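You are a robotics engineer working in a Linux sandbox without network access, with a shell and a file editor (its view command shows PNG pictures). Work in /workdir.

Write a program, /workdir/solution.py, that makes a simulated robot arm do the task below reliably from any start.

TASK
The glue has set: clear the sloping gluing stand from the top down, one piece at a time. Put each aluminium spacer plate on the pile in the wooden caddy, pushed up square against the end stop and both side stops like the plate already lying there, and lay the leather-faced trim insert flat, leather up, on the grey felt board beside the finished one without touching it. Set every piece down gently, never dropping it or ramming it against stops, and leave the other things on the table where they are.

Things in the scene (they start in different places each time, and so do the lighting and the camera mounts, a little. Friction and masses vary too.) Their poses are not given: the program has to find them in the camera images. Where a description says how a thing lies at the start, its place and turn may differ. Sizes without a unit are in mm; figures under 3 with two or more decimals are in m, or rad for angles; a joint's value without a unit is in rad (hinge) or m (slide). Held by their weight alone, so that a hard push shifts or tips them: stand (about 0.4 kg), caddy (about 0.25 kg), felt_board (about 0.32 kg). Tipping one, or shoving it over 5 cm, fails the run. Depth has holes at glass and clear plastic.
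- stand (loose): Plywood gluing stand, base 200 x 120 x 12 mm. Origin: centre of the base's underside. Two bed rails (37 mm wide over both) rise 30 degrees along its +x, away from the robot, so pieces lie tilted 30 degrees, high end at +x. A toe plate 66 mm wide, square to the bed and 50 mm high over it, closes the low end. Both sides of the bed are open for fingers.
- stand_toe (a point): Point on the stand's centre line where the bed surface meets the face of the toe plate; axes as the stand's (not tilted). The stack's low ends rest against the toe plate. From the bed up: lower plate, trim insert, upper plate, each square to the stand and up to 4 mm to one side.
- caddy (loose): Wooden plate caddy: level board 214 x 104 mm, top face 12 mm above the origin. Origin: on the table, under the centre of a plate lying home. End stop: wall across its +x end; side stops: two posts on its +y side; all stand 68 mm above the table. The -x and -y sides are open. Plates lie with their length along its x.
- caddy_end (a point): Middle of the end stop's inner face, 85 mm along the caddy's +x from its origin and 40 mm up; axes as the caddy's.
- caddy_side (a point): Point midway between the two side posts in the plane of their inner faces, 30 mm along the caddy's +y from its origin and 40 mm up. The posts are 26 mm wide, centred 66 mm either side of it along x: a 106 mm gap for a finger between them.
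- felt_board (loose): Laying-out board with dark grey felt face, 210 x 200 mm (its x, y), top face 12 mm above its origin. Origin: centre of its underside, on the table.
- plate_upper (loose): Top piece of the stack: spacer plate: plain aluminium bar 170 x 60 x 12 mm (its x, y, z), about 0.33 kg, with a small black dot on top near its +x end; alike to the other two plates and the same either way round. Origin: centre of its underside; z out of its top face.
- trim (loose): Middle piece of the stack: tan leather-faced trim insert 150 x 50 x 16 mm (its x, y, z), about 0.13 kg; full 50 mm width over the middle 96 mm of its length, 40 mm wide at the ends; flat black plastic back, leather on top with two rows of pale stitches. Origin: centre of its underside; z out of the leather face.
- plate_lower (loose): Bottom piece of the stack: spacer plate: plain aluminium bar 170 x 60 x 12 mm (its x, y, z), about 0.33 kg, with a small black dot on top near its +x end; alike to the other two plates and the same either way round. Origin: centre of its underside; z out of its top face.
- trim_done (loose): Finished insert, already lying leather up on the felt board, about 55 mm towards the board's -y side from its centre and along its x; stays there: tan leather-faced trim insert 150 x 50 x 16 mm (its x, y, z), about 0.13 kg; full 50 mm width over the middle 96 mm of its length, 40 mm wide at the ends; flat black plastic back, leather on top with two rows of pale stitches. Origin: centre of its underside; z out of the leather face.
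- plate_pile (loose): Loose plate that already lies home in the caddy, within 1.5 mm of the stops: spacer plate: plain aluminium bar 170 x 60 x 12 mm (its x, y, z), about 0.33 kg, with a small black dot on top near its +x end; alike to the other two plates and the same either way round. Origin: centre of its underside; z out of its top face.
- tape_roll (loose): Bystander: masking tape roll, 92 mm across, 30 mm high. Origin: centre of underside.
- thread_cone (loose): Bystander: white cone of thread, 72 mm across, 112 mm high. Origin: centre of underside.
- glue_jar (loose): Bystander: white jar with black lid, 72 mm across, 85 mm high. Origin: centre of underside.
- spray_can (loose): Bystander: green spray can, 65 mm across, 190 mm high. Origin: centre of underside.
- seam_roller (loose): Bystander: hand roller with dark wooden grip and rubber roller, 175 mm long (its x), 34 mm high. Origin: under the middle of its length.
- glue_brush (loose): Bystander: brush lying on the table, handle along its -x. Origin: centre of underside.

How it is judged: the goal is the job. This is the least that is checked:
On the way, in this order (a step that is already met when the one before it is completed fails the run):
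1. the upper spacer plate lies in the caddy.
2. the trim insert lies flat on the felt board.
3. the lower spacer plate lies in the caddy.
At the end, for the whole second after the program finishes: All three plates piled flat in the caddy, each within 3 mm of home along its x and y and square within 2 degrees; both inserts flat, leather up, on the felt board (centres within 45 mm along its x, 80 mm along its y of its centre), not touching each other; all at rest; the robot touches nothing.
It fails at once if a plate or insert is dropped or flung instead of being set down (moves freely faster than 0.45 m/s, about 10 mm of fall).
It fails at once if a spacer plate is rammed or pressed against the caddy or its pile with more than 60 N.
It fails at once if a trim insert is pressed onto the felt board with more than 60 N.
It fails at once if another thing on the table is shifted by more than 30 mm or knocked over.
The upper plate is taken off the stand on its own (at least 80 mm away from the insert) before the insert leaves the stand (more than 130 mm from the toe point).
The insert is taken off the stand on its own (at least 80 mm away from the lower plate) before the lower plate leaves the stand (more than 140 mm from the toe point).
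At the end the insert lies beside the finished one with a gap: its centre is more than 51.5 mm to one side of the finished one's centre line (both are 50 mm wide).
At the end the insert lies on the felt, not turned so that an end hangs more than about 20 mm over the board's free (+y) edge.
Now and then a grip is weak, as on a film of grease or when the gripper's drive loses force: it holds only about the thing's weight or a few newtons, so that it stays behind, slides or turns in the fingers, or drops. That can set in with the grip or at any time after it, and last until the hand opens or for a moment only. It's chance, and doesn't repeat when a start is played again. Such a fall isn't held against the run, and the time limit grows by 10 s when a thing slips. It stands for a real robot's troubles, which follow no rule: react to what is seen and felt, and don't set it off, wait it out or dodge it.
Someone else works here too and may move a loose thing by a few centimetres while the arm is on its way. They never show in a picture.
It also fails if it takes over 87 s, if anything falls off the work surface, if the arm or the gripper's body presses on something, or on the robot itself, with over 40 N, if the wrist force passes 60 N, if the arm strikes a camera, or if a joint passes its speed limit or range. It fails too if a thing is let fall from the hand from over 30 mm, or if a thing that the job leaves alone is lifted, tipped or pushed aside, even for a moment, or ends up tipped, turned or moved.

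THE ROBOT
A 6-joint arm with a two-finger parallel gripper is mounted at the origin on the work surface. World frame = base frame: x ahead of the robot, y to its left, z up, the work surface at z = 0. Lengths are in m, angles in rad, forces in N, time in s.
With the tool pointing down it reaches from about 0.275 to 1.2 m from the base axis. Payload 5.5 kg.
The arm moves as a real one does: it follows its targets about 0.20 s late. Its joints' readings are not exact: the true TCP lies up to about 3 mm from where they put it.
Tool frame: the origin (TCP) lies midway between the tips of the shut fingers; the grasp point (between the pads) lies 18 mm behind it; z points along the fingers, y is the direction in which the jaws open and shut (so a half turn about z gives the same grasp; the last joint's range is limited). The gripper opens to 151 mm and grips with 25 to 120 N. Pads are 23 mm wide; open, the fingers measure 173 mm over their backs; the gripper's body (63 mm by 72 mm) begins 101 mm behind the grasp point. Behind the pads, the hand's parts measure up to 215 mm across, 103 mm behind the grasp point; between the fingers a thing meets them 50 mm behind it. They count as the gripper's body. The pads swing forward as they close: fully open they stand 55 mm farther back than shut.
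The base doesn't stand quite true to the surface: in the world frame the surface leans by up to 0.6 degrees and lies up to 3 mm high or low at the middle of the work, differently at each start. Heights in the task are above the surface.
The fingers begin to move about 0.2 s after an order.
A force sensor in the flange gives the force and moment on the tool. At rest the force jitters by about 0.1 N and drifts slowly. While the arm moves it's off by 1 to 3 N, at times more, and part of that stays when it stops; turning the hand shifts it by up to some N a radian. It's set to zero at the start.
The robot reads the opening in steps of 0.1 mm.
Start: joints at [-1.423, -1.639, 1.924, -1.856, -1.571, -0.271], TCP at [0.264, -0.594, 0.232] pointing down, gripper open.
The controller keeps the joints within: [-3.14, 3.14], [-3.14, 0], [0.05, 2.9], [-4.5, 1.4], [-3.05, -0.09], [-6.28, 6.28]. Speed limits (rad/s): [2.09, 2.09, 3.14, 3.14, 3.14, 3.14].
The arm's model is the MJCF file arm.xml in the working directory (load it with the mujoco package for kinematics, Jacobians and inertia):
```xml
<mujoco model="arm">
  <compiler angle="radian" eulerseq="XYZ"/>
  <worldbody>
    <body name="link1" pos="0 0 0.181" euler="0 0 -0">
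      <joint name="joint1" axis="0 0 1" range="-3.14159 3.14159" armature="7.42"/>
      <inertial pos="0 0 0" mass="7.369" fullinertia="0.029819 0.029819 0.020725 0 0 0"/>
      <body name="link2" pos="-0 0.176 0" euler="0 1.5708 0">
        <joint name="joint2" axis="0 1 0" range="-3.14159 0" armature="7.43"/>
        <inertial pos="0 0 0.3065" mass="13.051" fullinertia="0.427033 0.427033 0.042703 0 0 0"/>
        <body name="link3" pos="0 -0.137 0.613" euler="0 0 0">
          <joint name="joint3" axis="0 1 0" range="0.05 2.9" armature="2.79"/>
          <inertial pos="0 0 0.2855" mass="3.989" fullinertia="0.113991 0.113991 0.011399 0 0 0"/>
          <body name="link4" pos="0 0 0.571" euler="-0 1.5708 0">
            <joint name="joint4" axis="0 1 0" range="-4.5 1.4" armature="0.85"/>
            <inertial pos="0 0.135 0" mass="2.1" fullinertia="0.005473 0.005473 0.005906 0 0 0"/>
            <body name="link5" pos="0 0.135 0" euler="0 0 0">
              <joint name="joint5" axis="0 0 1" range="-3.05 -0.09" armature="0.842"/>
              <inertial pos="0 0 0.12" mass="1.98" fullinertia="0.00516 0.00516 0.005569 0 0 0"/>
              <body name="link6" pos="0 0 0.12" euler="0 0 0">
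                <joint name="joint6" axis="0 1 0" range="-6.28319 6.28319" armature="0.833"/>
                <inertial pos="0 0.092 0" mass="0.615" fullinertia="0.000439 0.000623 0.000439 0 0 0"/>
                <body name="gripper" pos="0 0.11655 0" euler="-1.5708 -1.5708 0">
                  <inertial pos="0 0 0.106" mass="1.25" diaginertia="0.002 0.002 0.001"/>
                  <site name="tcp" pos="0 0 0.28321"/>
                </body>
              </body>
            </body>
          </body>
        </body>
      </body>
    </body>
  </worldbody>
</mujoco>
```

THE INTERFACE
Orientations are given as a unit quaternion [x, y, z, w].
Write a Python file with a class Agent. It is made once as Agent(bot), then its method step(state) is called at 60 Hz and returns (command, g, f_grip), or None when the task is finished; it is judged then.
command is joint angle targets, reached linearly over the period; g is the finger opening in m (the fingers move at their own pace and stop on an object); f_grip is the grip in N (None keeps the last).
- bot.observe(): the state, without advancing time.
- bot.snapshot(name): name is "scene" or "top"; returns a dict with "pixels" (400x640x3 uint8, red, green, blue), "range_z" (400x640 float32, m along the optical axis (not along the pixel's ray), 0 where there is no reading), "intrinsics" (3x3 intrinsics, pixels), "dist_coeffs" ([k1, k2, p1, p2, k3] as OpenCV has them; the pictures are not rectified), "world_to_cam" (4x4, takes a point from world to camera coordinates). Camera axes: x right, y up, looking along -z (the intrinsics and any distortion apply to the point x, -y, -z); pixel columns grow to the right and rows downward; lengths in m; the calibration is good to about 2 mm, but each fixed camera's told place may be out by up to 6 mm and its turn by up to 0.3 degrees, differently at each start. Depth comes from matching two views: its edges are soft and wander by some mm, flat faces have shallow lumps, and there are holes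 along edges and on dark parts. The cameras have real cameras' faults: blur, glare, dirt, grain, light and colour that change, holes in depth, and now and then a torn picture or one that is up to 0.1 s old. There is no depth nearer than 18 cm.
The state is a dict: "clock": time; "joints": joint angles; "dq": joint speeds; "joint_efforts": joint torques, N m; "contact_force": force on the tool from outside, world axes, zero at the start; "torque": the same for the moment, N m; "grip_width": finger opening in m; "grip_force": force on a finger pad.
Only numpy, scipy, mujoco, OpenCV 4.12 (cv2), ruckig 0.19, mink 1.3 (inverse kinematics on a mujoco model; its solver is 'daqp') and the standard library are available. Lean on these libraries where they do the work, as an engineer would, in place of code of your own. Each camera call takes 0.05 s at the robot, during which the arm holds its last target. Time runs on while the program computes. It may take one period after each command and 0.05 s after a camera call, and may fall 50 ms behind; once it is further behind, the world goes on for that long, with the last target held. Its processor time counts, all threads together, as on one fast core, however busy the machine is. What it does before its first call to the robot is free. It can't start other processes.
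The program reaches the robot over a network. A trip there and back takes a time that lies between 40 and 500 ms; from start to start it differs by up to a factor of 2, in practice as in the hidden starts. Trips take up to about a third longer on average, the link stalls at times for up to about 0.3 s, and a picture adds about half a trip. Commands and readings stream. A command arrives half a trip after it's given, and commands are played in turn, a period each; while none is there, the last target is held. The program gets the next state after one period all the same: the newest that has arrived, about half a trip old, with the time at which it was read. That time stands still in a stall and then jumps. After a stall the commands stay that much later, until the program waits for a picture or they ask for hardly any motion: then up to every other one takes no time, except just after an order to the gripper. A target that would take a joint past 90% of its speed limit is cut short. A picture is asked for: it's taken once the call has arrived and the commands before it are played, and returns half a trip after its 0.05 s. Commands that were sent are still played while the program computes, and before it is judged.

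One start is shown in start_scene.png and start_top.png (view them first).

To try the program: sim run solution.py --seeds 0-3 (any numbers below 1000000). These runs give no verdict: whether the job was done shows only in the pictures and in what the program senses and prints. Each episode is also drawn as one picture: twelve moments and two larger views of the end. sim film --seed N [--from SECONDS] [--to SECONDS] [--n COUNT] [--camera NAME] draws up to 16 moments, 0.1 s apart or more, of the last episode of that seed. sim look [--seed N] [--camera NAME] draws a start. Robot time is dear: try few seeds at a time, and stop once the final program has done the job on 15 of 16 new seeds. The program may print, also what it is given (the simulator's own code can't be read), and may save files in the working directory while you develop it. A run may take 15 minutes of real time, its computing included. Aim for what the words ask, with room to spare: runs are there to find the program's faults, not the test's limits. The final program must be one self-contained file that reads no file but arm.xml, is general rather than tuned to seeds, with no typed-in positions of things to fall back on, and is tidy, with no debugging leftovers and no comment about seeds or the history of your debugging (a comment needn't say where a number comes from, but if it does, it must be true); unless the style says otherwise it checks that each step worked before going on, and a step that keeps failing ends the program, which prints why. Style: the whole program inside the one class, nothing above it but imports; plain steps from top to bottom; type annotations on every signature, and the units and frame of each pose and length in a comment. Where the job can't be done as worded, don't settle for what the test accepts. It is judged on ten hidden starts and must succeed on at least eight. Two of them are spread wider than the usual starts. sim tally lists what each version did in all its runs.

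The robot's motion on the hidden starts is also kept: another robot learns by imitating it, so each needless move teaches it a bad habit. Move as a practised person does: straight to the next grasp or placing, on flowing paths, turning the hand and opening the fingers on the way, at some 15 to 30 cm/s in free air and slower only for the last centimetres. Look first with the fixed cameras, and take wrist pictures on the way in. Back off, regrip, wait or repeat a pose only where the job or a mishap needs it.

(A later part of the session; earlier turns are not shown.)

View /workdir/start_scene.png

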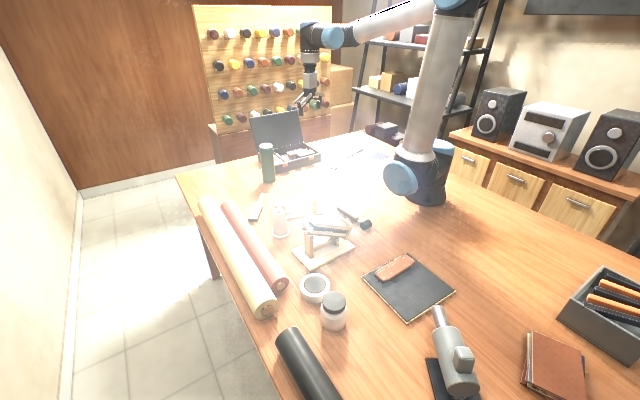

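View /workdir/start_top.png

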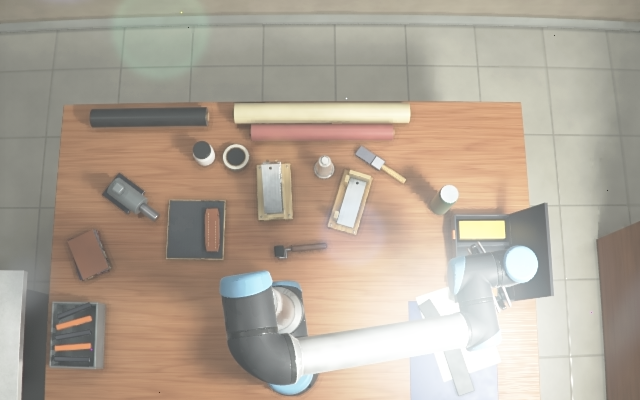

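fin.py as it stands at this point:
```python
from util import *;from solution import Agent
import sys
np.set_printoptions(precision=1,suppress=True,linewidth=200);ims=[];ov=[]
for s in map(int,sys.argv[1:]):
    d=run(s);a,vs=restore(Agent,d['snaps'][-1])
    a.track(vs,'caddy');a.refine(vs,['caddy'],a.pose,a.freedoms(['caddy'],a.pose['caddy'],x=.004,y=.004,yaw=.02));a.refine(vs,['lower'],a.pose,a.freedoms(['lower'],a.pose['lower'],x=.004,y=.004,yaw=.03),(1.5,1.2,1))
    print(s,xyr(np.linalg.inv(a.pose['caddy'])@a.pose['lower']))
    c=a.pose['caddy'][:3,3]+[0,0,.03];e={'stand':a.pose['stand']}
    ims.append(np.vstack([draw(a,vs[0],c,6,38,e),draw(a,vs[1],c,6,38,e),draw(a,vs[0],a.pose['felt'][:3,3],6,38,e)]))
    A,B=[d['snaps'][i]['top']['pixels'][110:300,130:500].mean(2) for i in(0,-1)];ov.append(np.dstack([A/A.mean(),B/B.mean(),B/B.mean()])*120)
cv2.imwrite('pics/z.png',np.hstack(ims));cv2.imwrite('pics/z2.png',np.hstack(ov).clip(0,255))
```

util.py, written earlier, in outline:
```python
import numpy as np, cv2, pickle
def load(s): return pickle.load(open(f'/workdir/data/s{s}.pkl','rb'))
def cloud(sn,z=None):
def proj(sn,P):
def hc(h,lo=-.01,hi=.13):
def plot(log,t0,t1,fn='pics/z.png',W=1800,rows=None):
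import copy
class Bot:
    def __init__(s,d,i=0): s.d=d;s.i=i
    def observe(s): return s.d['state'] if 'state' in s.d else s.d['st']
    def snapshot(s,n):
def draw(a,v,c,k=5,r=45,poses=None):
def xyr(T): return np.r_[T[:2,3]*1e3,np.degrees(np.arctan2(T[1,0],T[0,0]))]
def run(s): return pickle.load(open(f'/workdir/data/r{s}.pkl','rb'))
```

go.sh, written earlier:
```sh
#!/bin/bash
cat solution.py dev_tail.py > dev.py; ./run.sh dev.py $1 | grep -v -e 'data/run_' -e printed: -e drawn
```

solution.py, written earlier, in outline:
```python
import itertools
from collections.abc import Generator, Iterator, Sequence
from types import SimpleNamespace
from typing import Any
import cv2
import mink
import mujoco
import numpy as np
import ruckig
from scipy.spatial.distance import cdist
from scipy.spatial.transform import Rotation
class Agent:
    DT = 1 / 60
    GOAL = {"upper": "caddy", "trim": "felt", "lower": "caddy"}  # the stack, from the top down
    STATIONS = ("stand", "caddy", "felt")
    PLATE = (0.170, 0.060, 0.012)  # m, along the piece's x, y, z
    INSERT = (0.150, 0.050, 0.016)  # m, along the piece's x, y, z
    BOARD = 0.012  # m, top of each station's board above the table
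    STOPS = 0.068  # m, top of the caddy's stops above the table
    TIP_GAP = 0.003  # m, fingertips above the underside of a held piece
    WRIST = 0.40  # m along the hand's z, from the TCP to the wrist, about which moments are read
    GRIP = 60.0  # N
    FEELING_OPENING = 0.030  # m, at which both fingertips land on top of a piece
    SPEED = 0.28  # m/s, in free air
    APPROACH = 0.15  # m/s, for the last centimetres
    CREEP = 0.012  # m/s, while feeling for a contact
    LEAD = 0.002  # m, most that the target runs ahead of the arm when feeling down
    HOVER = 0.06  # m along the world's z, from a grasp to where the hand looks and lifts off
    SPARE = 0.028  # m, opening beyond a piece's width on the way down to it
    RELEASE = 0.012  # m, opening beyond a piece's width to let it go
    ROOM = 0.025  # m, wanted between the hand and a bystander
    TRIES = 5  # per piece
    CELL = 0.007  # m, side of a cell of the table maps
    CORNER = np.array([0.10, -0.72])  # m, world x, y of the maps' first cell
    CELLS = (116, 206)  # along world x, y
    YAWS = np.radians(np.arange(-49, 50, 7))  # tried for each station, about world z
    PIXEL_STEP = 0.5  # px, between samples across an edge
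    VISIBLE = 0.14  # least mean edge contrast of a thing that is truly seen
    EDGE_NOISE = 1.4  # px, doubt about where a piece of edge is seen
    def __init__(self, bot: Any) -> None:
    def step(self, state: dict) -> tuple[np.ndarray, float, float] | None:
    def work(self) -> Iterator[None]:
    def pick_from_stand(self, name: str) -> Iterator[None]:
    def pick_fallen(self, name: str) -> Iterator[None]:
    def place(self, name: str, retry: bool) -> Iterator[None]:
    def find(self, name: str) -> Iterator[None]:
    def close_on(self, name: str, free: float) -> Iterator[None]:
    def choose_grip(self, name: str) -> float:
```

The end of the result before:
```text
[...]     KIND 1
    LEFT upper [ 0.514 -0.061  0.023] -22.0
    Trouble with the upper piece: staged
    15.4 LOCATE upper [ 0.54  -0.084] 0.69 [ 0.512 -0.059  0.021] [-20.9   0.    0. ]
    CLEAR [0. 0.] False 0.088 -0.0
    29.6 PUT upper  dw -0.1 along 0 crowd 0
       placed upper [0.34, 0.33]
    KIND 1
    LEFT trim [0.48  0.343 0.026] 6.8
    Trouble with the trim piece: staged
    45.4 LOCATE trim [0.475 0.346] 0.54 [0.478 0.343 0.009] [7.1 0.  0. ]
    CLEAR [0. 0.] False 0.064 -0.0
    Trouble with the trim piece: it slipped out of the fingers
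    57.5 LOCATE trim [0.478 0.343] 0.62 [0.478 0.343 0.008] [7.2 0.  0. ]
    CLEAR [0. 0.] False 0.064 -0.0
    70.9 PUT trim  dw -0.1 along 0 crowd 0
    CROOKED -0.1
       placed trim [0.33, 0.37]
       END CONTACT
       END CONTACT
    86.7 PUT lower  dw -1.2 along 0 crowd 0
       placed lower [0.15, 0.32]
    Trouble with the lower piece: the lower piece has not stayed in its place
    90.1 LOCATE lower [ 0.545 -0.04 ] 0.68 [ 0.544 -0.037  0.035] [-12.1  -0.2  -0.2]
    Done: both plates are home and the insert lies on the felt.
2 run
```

```bash
cd /workdir && export OPENBLAS_NUM_THREADS=1 && python fin.py 26 30 2>/dev/null; cp pics/z.png pics/z3.png; md5sum solution.py; ./go.sh 200-203 | grep -v -e track -e '  piece'; python fin.py 200 201 202 203 2>/dev/null
```

View /workdir/pics/z3.png

View /workdir/pics/z.png

```text
26 [-0.4 -1.3 -0. ]
30 [-1.2  0.2  0.2]
f8b7b0d0ac4773cfabee729bc58be1d6  solution.py
seed 200: stopped at 36.76 s: the force at the wrist passed 60 N (36.76 s, 0.65 s of it while the program computed)
  peaks (forces smoothed over 0.04 s; joint_speed as a share of its limit): {'wrist_N': 60.0, 'joint_speed': 0.38}
    Trouble with the upper piece: it slipped out of the fingers
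    20.5 PUT upper {'stand': [0.0, 0.0, -1.4], 'caddy': [10.8, 6.0, 1.3]} dw -0.1 along 0 crowd 0
       placed upper [0.43, 0.43]
    29.1 PUT trim {'stand': [0.0, 0.0, -1.4], 'caddy': [10.8, 6.0, 1.3], 'felt': [0.0, 0.0, 2.4]} dw -0.1 along 0 crowd 0
       placed trim [0.48, 0.43]
seed 201: ran (39.33 s, 0.71 s of it while the program computed)
  peaks (forces smoothed over 0.04 s; joint_speed as a share of its limit): {'wrist_N': 20.0, 'joint_speed': 0.36}
    16.0 PUT upper {'stand': [0.0, 0.0, -3.4], 'caddy': [3.5, -2.4, -1.8]} dw -0.2 along 0 crowd 0
       placed upper [0.52, 0.53]
    25.0 PUT trim {'stand': [0.0, 0.0, -3.4], 'caddy': [3.5, -2.4, -1.8], 'felt': [0.0, 0.0, 0.3]} dw -0.1 along 0 crowd 0
       placed trim [0.41, 0.41]
    34.5 PUT lower {'stand': [0.0, 0.0, -3.4], 'felt': [0.0, 0.0, 0.3], 'caddy': [3.1, -4.4, -1.9]} dw -0.1 along 0 crowd 0
       placed lower [0.35, 0.34]
    Done: both plates are home and the insert lies on the felt.
seed 202: ran (42.1 s, 0.85 s of it while the program computed)
  peaks (forces smoothed over 0.04 s; joint_speed as a share of its limit): {'wrist_N': 19.17, 'joint_speed': 0.41}
    16.8 PUT upper {'stand': [0.0, 0.0, -0.7], 'caddy': [0.7, 1.9, -2.0]} dw -0.2 along 0 crowd 0
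       placed upper [0.44, 0.44]
    26.8 PUT trim {'stand': [0.0, 0.0, -0.7], 'caddy': [0.7, 1.9, -2.0], 'felt': [0.0, 0.0, -0.8]} dw -0.1 along 0 crowd 0
       placed trim [0.38, 0.38]
    37.2 PUT lower {'stand': [0.0, 0.0, -0.7], 'felt': [0.0, 0.0, -0.8], 'caddy': [0.9, -0.2, -1.9]} dw -0.1 along 0 crowd 0
       placed lower [0.21, 0.21]
    Done: both plates are home and the insert lies on the felt.
seed 203: ran (44.43 s, 0.87 s of it while the program computed)
  peaks (forces smoothed over 0.04 s; joint_speed as a share of its limit): {'wrist_N': 16.92, 'joint_speed': 0.44}
    18.3 PUT upper {'stand': [0.0, 0.0, -0.3], 'caddy': [2.1, -0.5, 1.4]} dw -0.1 along 0 crowd 0
       placed upper [0.46, 0.46]
    28.5 PUT trim {'stand': [0.0, 0.0, -0.3], 'caddy': [2.1, -0.5, 1.4], 'felt': [0.0, 0.0, 0.8]} dw -0.1 along 0 crowd 0
       placed trim [0.51, 0.51]
    39.2 PUT lower {'stand': [0.0, 0.0, -0.3], 'felt': [0.0, 0.0, 0.8], 'caddy': [1.4, -4.2, 1.2]} dw -0.1 along 0 crowd 0
       placed lower [0.18, 0.18]
    Done: both plates are home and the insert lies on the felt.
4 run

200 [ 2.7 -2.7  0.1]
201 [-0.8 -0.4 -0. ]
202 [ 0.4 -0.5 -0. ]
203 [-0.2  0.2 -0.1]
```

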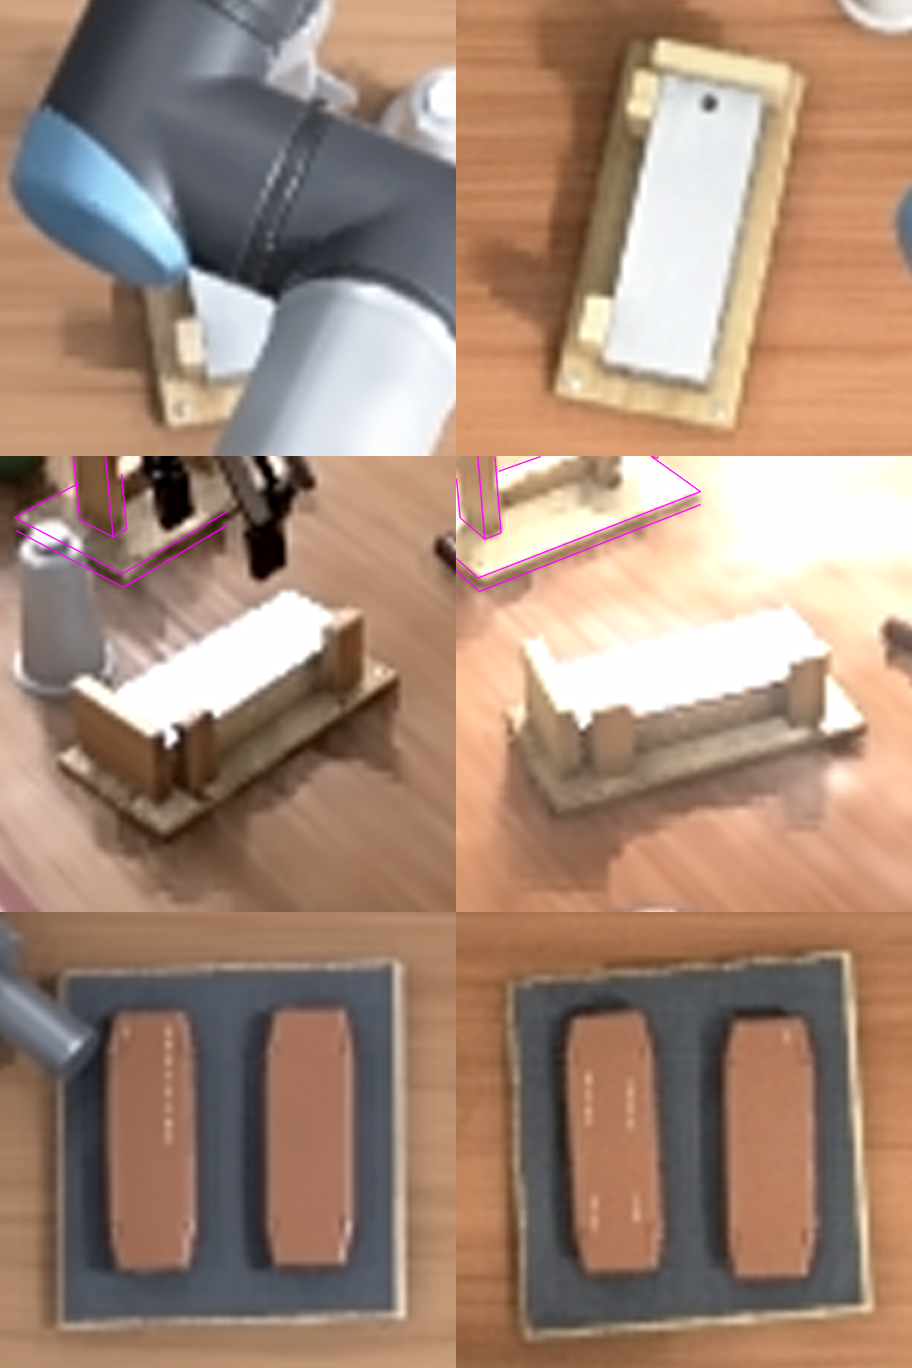

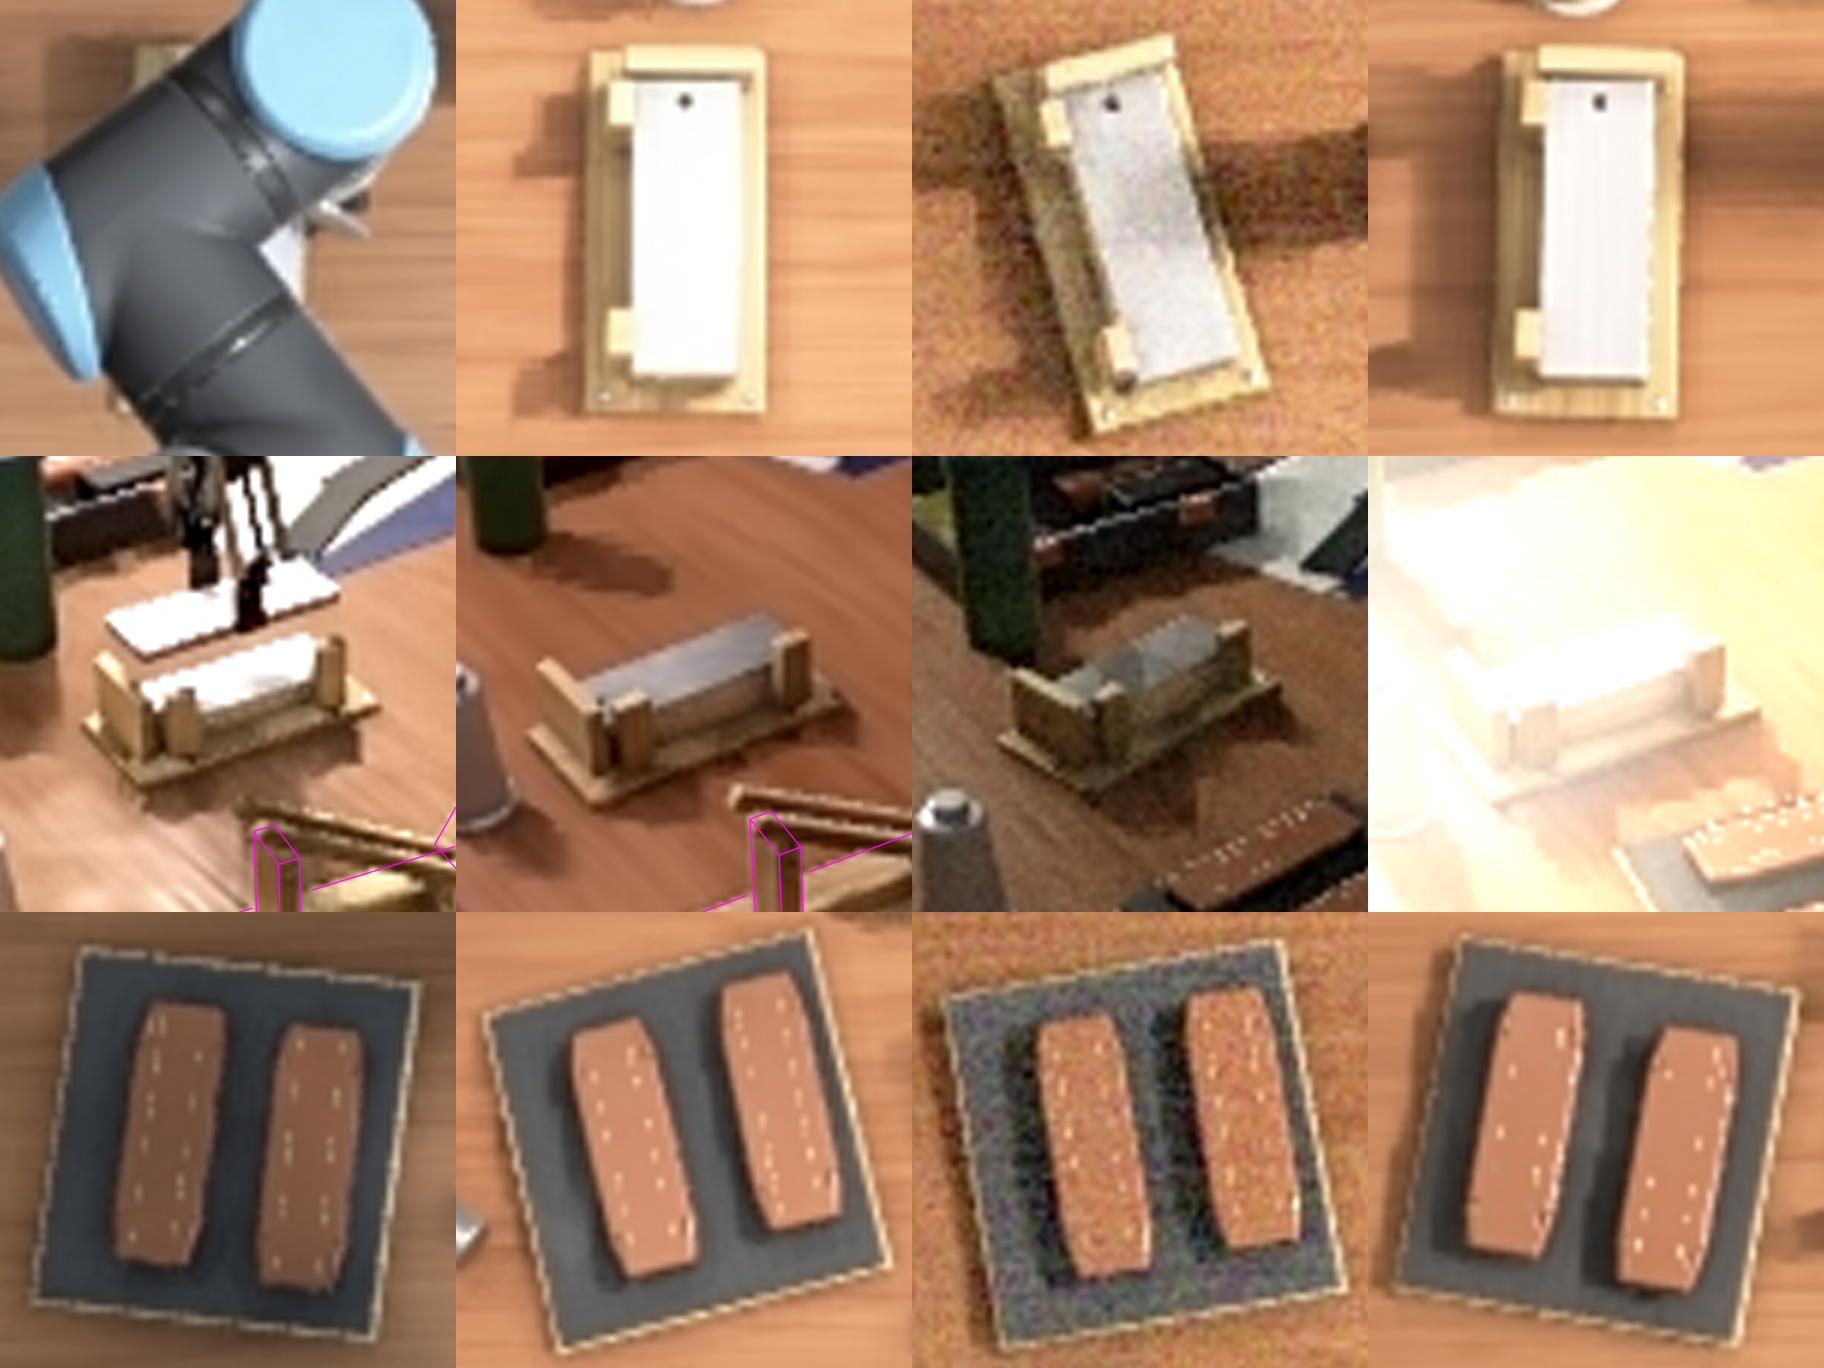

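```bash
cd /workdir && export OPENBLAS_NUM_THREADS=1 && sed -n '/seed 200/,/seed 201/p' log.txt | cut -c1-150; python - <<'E'
from util import *;from solution import Agent
d=run(200);plot(d['log'],6,37,'pics/z3.png');ims=[]
for sn in d['snaps']:
    a,vs=restore(Agent,sn) if sn['pose'] else (None,None)
    if not a: continue
    if sn['held'] in('upper','lower'):
        a.track(vs,'caddy');c=a.pose['caddy'][:3,3]+[0,0,.05];ims.append(np.vstack([draw(a,v,c,6,38) for v in vs]))
    elif sn['on']['upper']=='stand':
        a.track(vs,'stand');c=a.pose['stand'][:3,3]+[0,0,.07];ims.append(np.vstack([draw(a,v,c,6,38) for v in vs]))
cv2.imwrite('pics/z.png',np.hstack(ims))
for l in d['log'][-40::2]: print(round(l['clock'],2),l['tag'],l['contact_force'].round(1),l['torque'].round(2),(l['A'][:3,3]*1e3).round(1),(l['T'][:3,3]*1e3).round(1))
E
```

View /workdir/pics/z.png

View /workdir/pics/z3.png

```text
seed 200: stopped at 36.76 s: the force at the wrist passed 60 N (36.76 s, 0.65 s of it while the program computed)
  peaks (forces smoothed over 0.04 s; joint_speed as a share of its limit): {'wrist_N': 60.0, 'joint_speed': 0.38}
  printed:
    /workdir/data/run_1799218699943261420.pkl
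    3.9 track stand [-0.1 -0.4] 0.1 [0.41]
       piece upper [0.1 0.6] -0.0 [0.32, 0.34]
    Trouble with the upper piece: it slipped out of the fingers
    10.8 track stand [ 0.6 -1.5] -0.2 [0.27]
       piece upper [ 8.9 -5.7] 0.0 [0.21, 0.32]
    14.5 track caddy [-0.2 -1.3] 0.1 [0.28]
    20.5 PUT upper {'stand': [0.0, 0.0, -1.4], 'caddy': [10.8, 6.0, 1.3]} dw -0.1 along 0 crowd 0
    22.6 track caddy [3.2 3.5] -0.4 [0.42]
       placed upper [0.43, 0.43]
    22.6 track stand [1.4 1.5] 0.2 [0.38]
       piece trim [-0.   2.2] 0.2 [0.32, 0.31]
    26.4 track felt [0.3 0.2] -0.1 [0.47]
    29.1 PUT trim {'stand': [0.0, 0.0, -1.4], 'caddy': [10.8, 6.0, 1.3], 'felt': [0.0, 0.0, 2.4]} dw -0.1 along 0 crowd 0
    31.4 track felt [-0.5 -1.8] -0.0 [0.41]
       placed trim [0.48, 0.43]
    31.4 track stand [ 1.1 -0.1] 0.0 [0.44]
       piece lower [-0.3  1. ] 0.1 [0.4, 0.4]
    35.5 track caddy [-0.3 -0.3] -0.1 [0.24, 0.21, 0.24, 0.16, 0.13, 0.15, 0.09, 0.09, 0.09, 0.08, 0.11, 0.1, 0.07, 0.06, 0.08, 0.09, 0.1, 0.08, 0.07,
seed 201: ran (39.33 s, 0.71 s of it while the program computed)
seed 200 drawn, picture: /workdir/pics/film_103_200.png
seed 201 drawn, picture: /workdir/pics/film_103_201.png
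35.85 move [-0.1 -0.1 -4.4] [ 0.02 -0.02  0.  ] [ 410.  -269.2   87.4] [ 409.9 -269.8   83.8]
35.88 move [-0.1  0.2 -4.2] [ 0.01 -0.   -0.01] [ 409.9 -269.3   87.3] [ 409.9 -269.8   81. ]
35.92 move [-0.1  0.1 -3.7] [ 0.01 -0.    0.  ] [ 409.9 -269.3   87.2] [ 409.9 -269.8   77.4]
35.96 move [ 0.1 -0.1 -3.9] [0.02 0.01 0.01] [ 409.9 -269.4   86.8] [ 409.9 -269.8   73.3]
35.98 move [ 0.1  0.2 -2.8] [0.01 0.01 0.01] [ 409.9 -269.5   86.4] [ 409.9 -269.8   68.8]
36.02 move [ 0.5  0.  -3.1] [0.01 0.   0.01] [ 409.9 -269.5   85.5] [ 409.9 -269.8   64.3]
36.04 move [ 0.2 -0.1 -3.5] [ 0.02 -0.    0.01] [ 409.9 -269.6   84.4] [ 409.9 -269.8   59.8]
36.09 move [ 0.1 -0.3 -3.9] [ 0.01 -0.01  0.  ] [ 409.9 -269.7   81.4] [ 409.9 -269.7   55.8]
36.12 move [ 0.  -0.6 -3.7] [0.02 0.01 0.01] [ 409.9 -269.7   79.5] [ 409.9 -269.7   52.3]
36.14 move [ 0.  -0.6 -4.2] [ 0.01 -0.01  0.02] [ 409.9 -269.7   77.4] [ 409.9 -269.7   49.5]
36.18 move [ 0.4 -0.3 -4.5] [ 0.01 -0.    0.02] [ 409.9 -269.7   73.5] [ 409.9 -269.7   47.7]
36.22 move [ 1.  -0.8 -4.6] [ 0.01 -0.01  0.01] [ 409.9 -269.7   69.9] [ 409.9 -269.7   46.7]
36.26 move [-0.2 -0.1 -2.3] [ 0.02 -0.01 -0.  ] [ 409.8 -269.7   65.4] [ 409.9 -269.7   46.2]
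36.29 move [-1.8  0.5  5.1] [0.26 0.19 0.05] [ 409.9 -269.8   61.9] [ 409.9 -269.7   46. ]
36.33 move [-2.8  0.2  4.5] [-0.01  0.4  -0.03] [ 410.  -269.9   58.9] [ 409.9 -269.7   46. ]
36.35 settle [-3.1  0.2  4.9] [-0.04  0.5  -0.05] [ 410.  -270.    56.8] [ 409.9 -269.7   46. ]
36.39 settle [-2.7 -0.6  5. ] [-0.15  0.18 -0.1 ] [ 410.  -270.    53.7] [ 409.9 -269.7   46. ]
36.42 settle [-2.7 -0.7  5.2] [-0.27  0.03 -0.06] [ 410.  -270.    51.8] [ 409.9 -269.7   46. ]
36.44 settle [-2.5 -0.2  4.8] [-0.21 -0.07 -0.06] [ 410.  -270.    51.1] [ 409.9 -269.7   46. ]
36.49 settle [-12.5   8.6  37. ] [3.11 3.66 0.  ] [ 410.1 -270.2   49.5] [ 409.9 -269.7   46. ]
```

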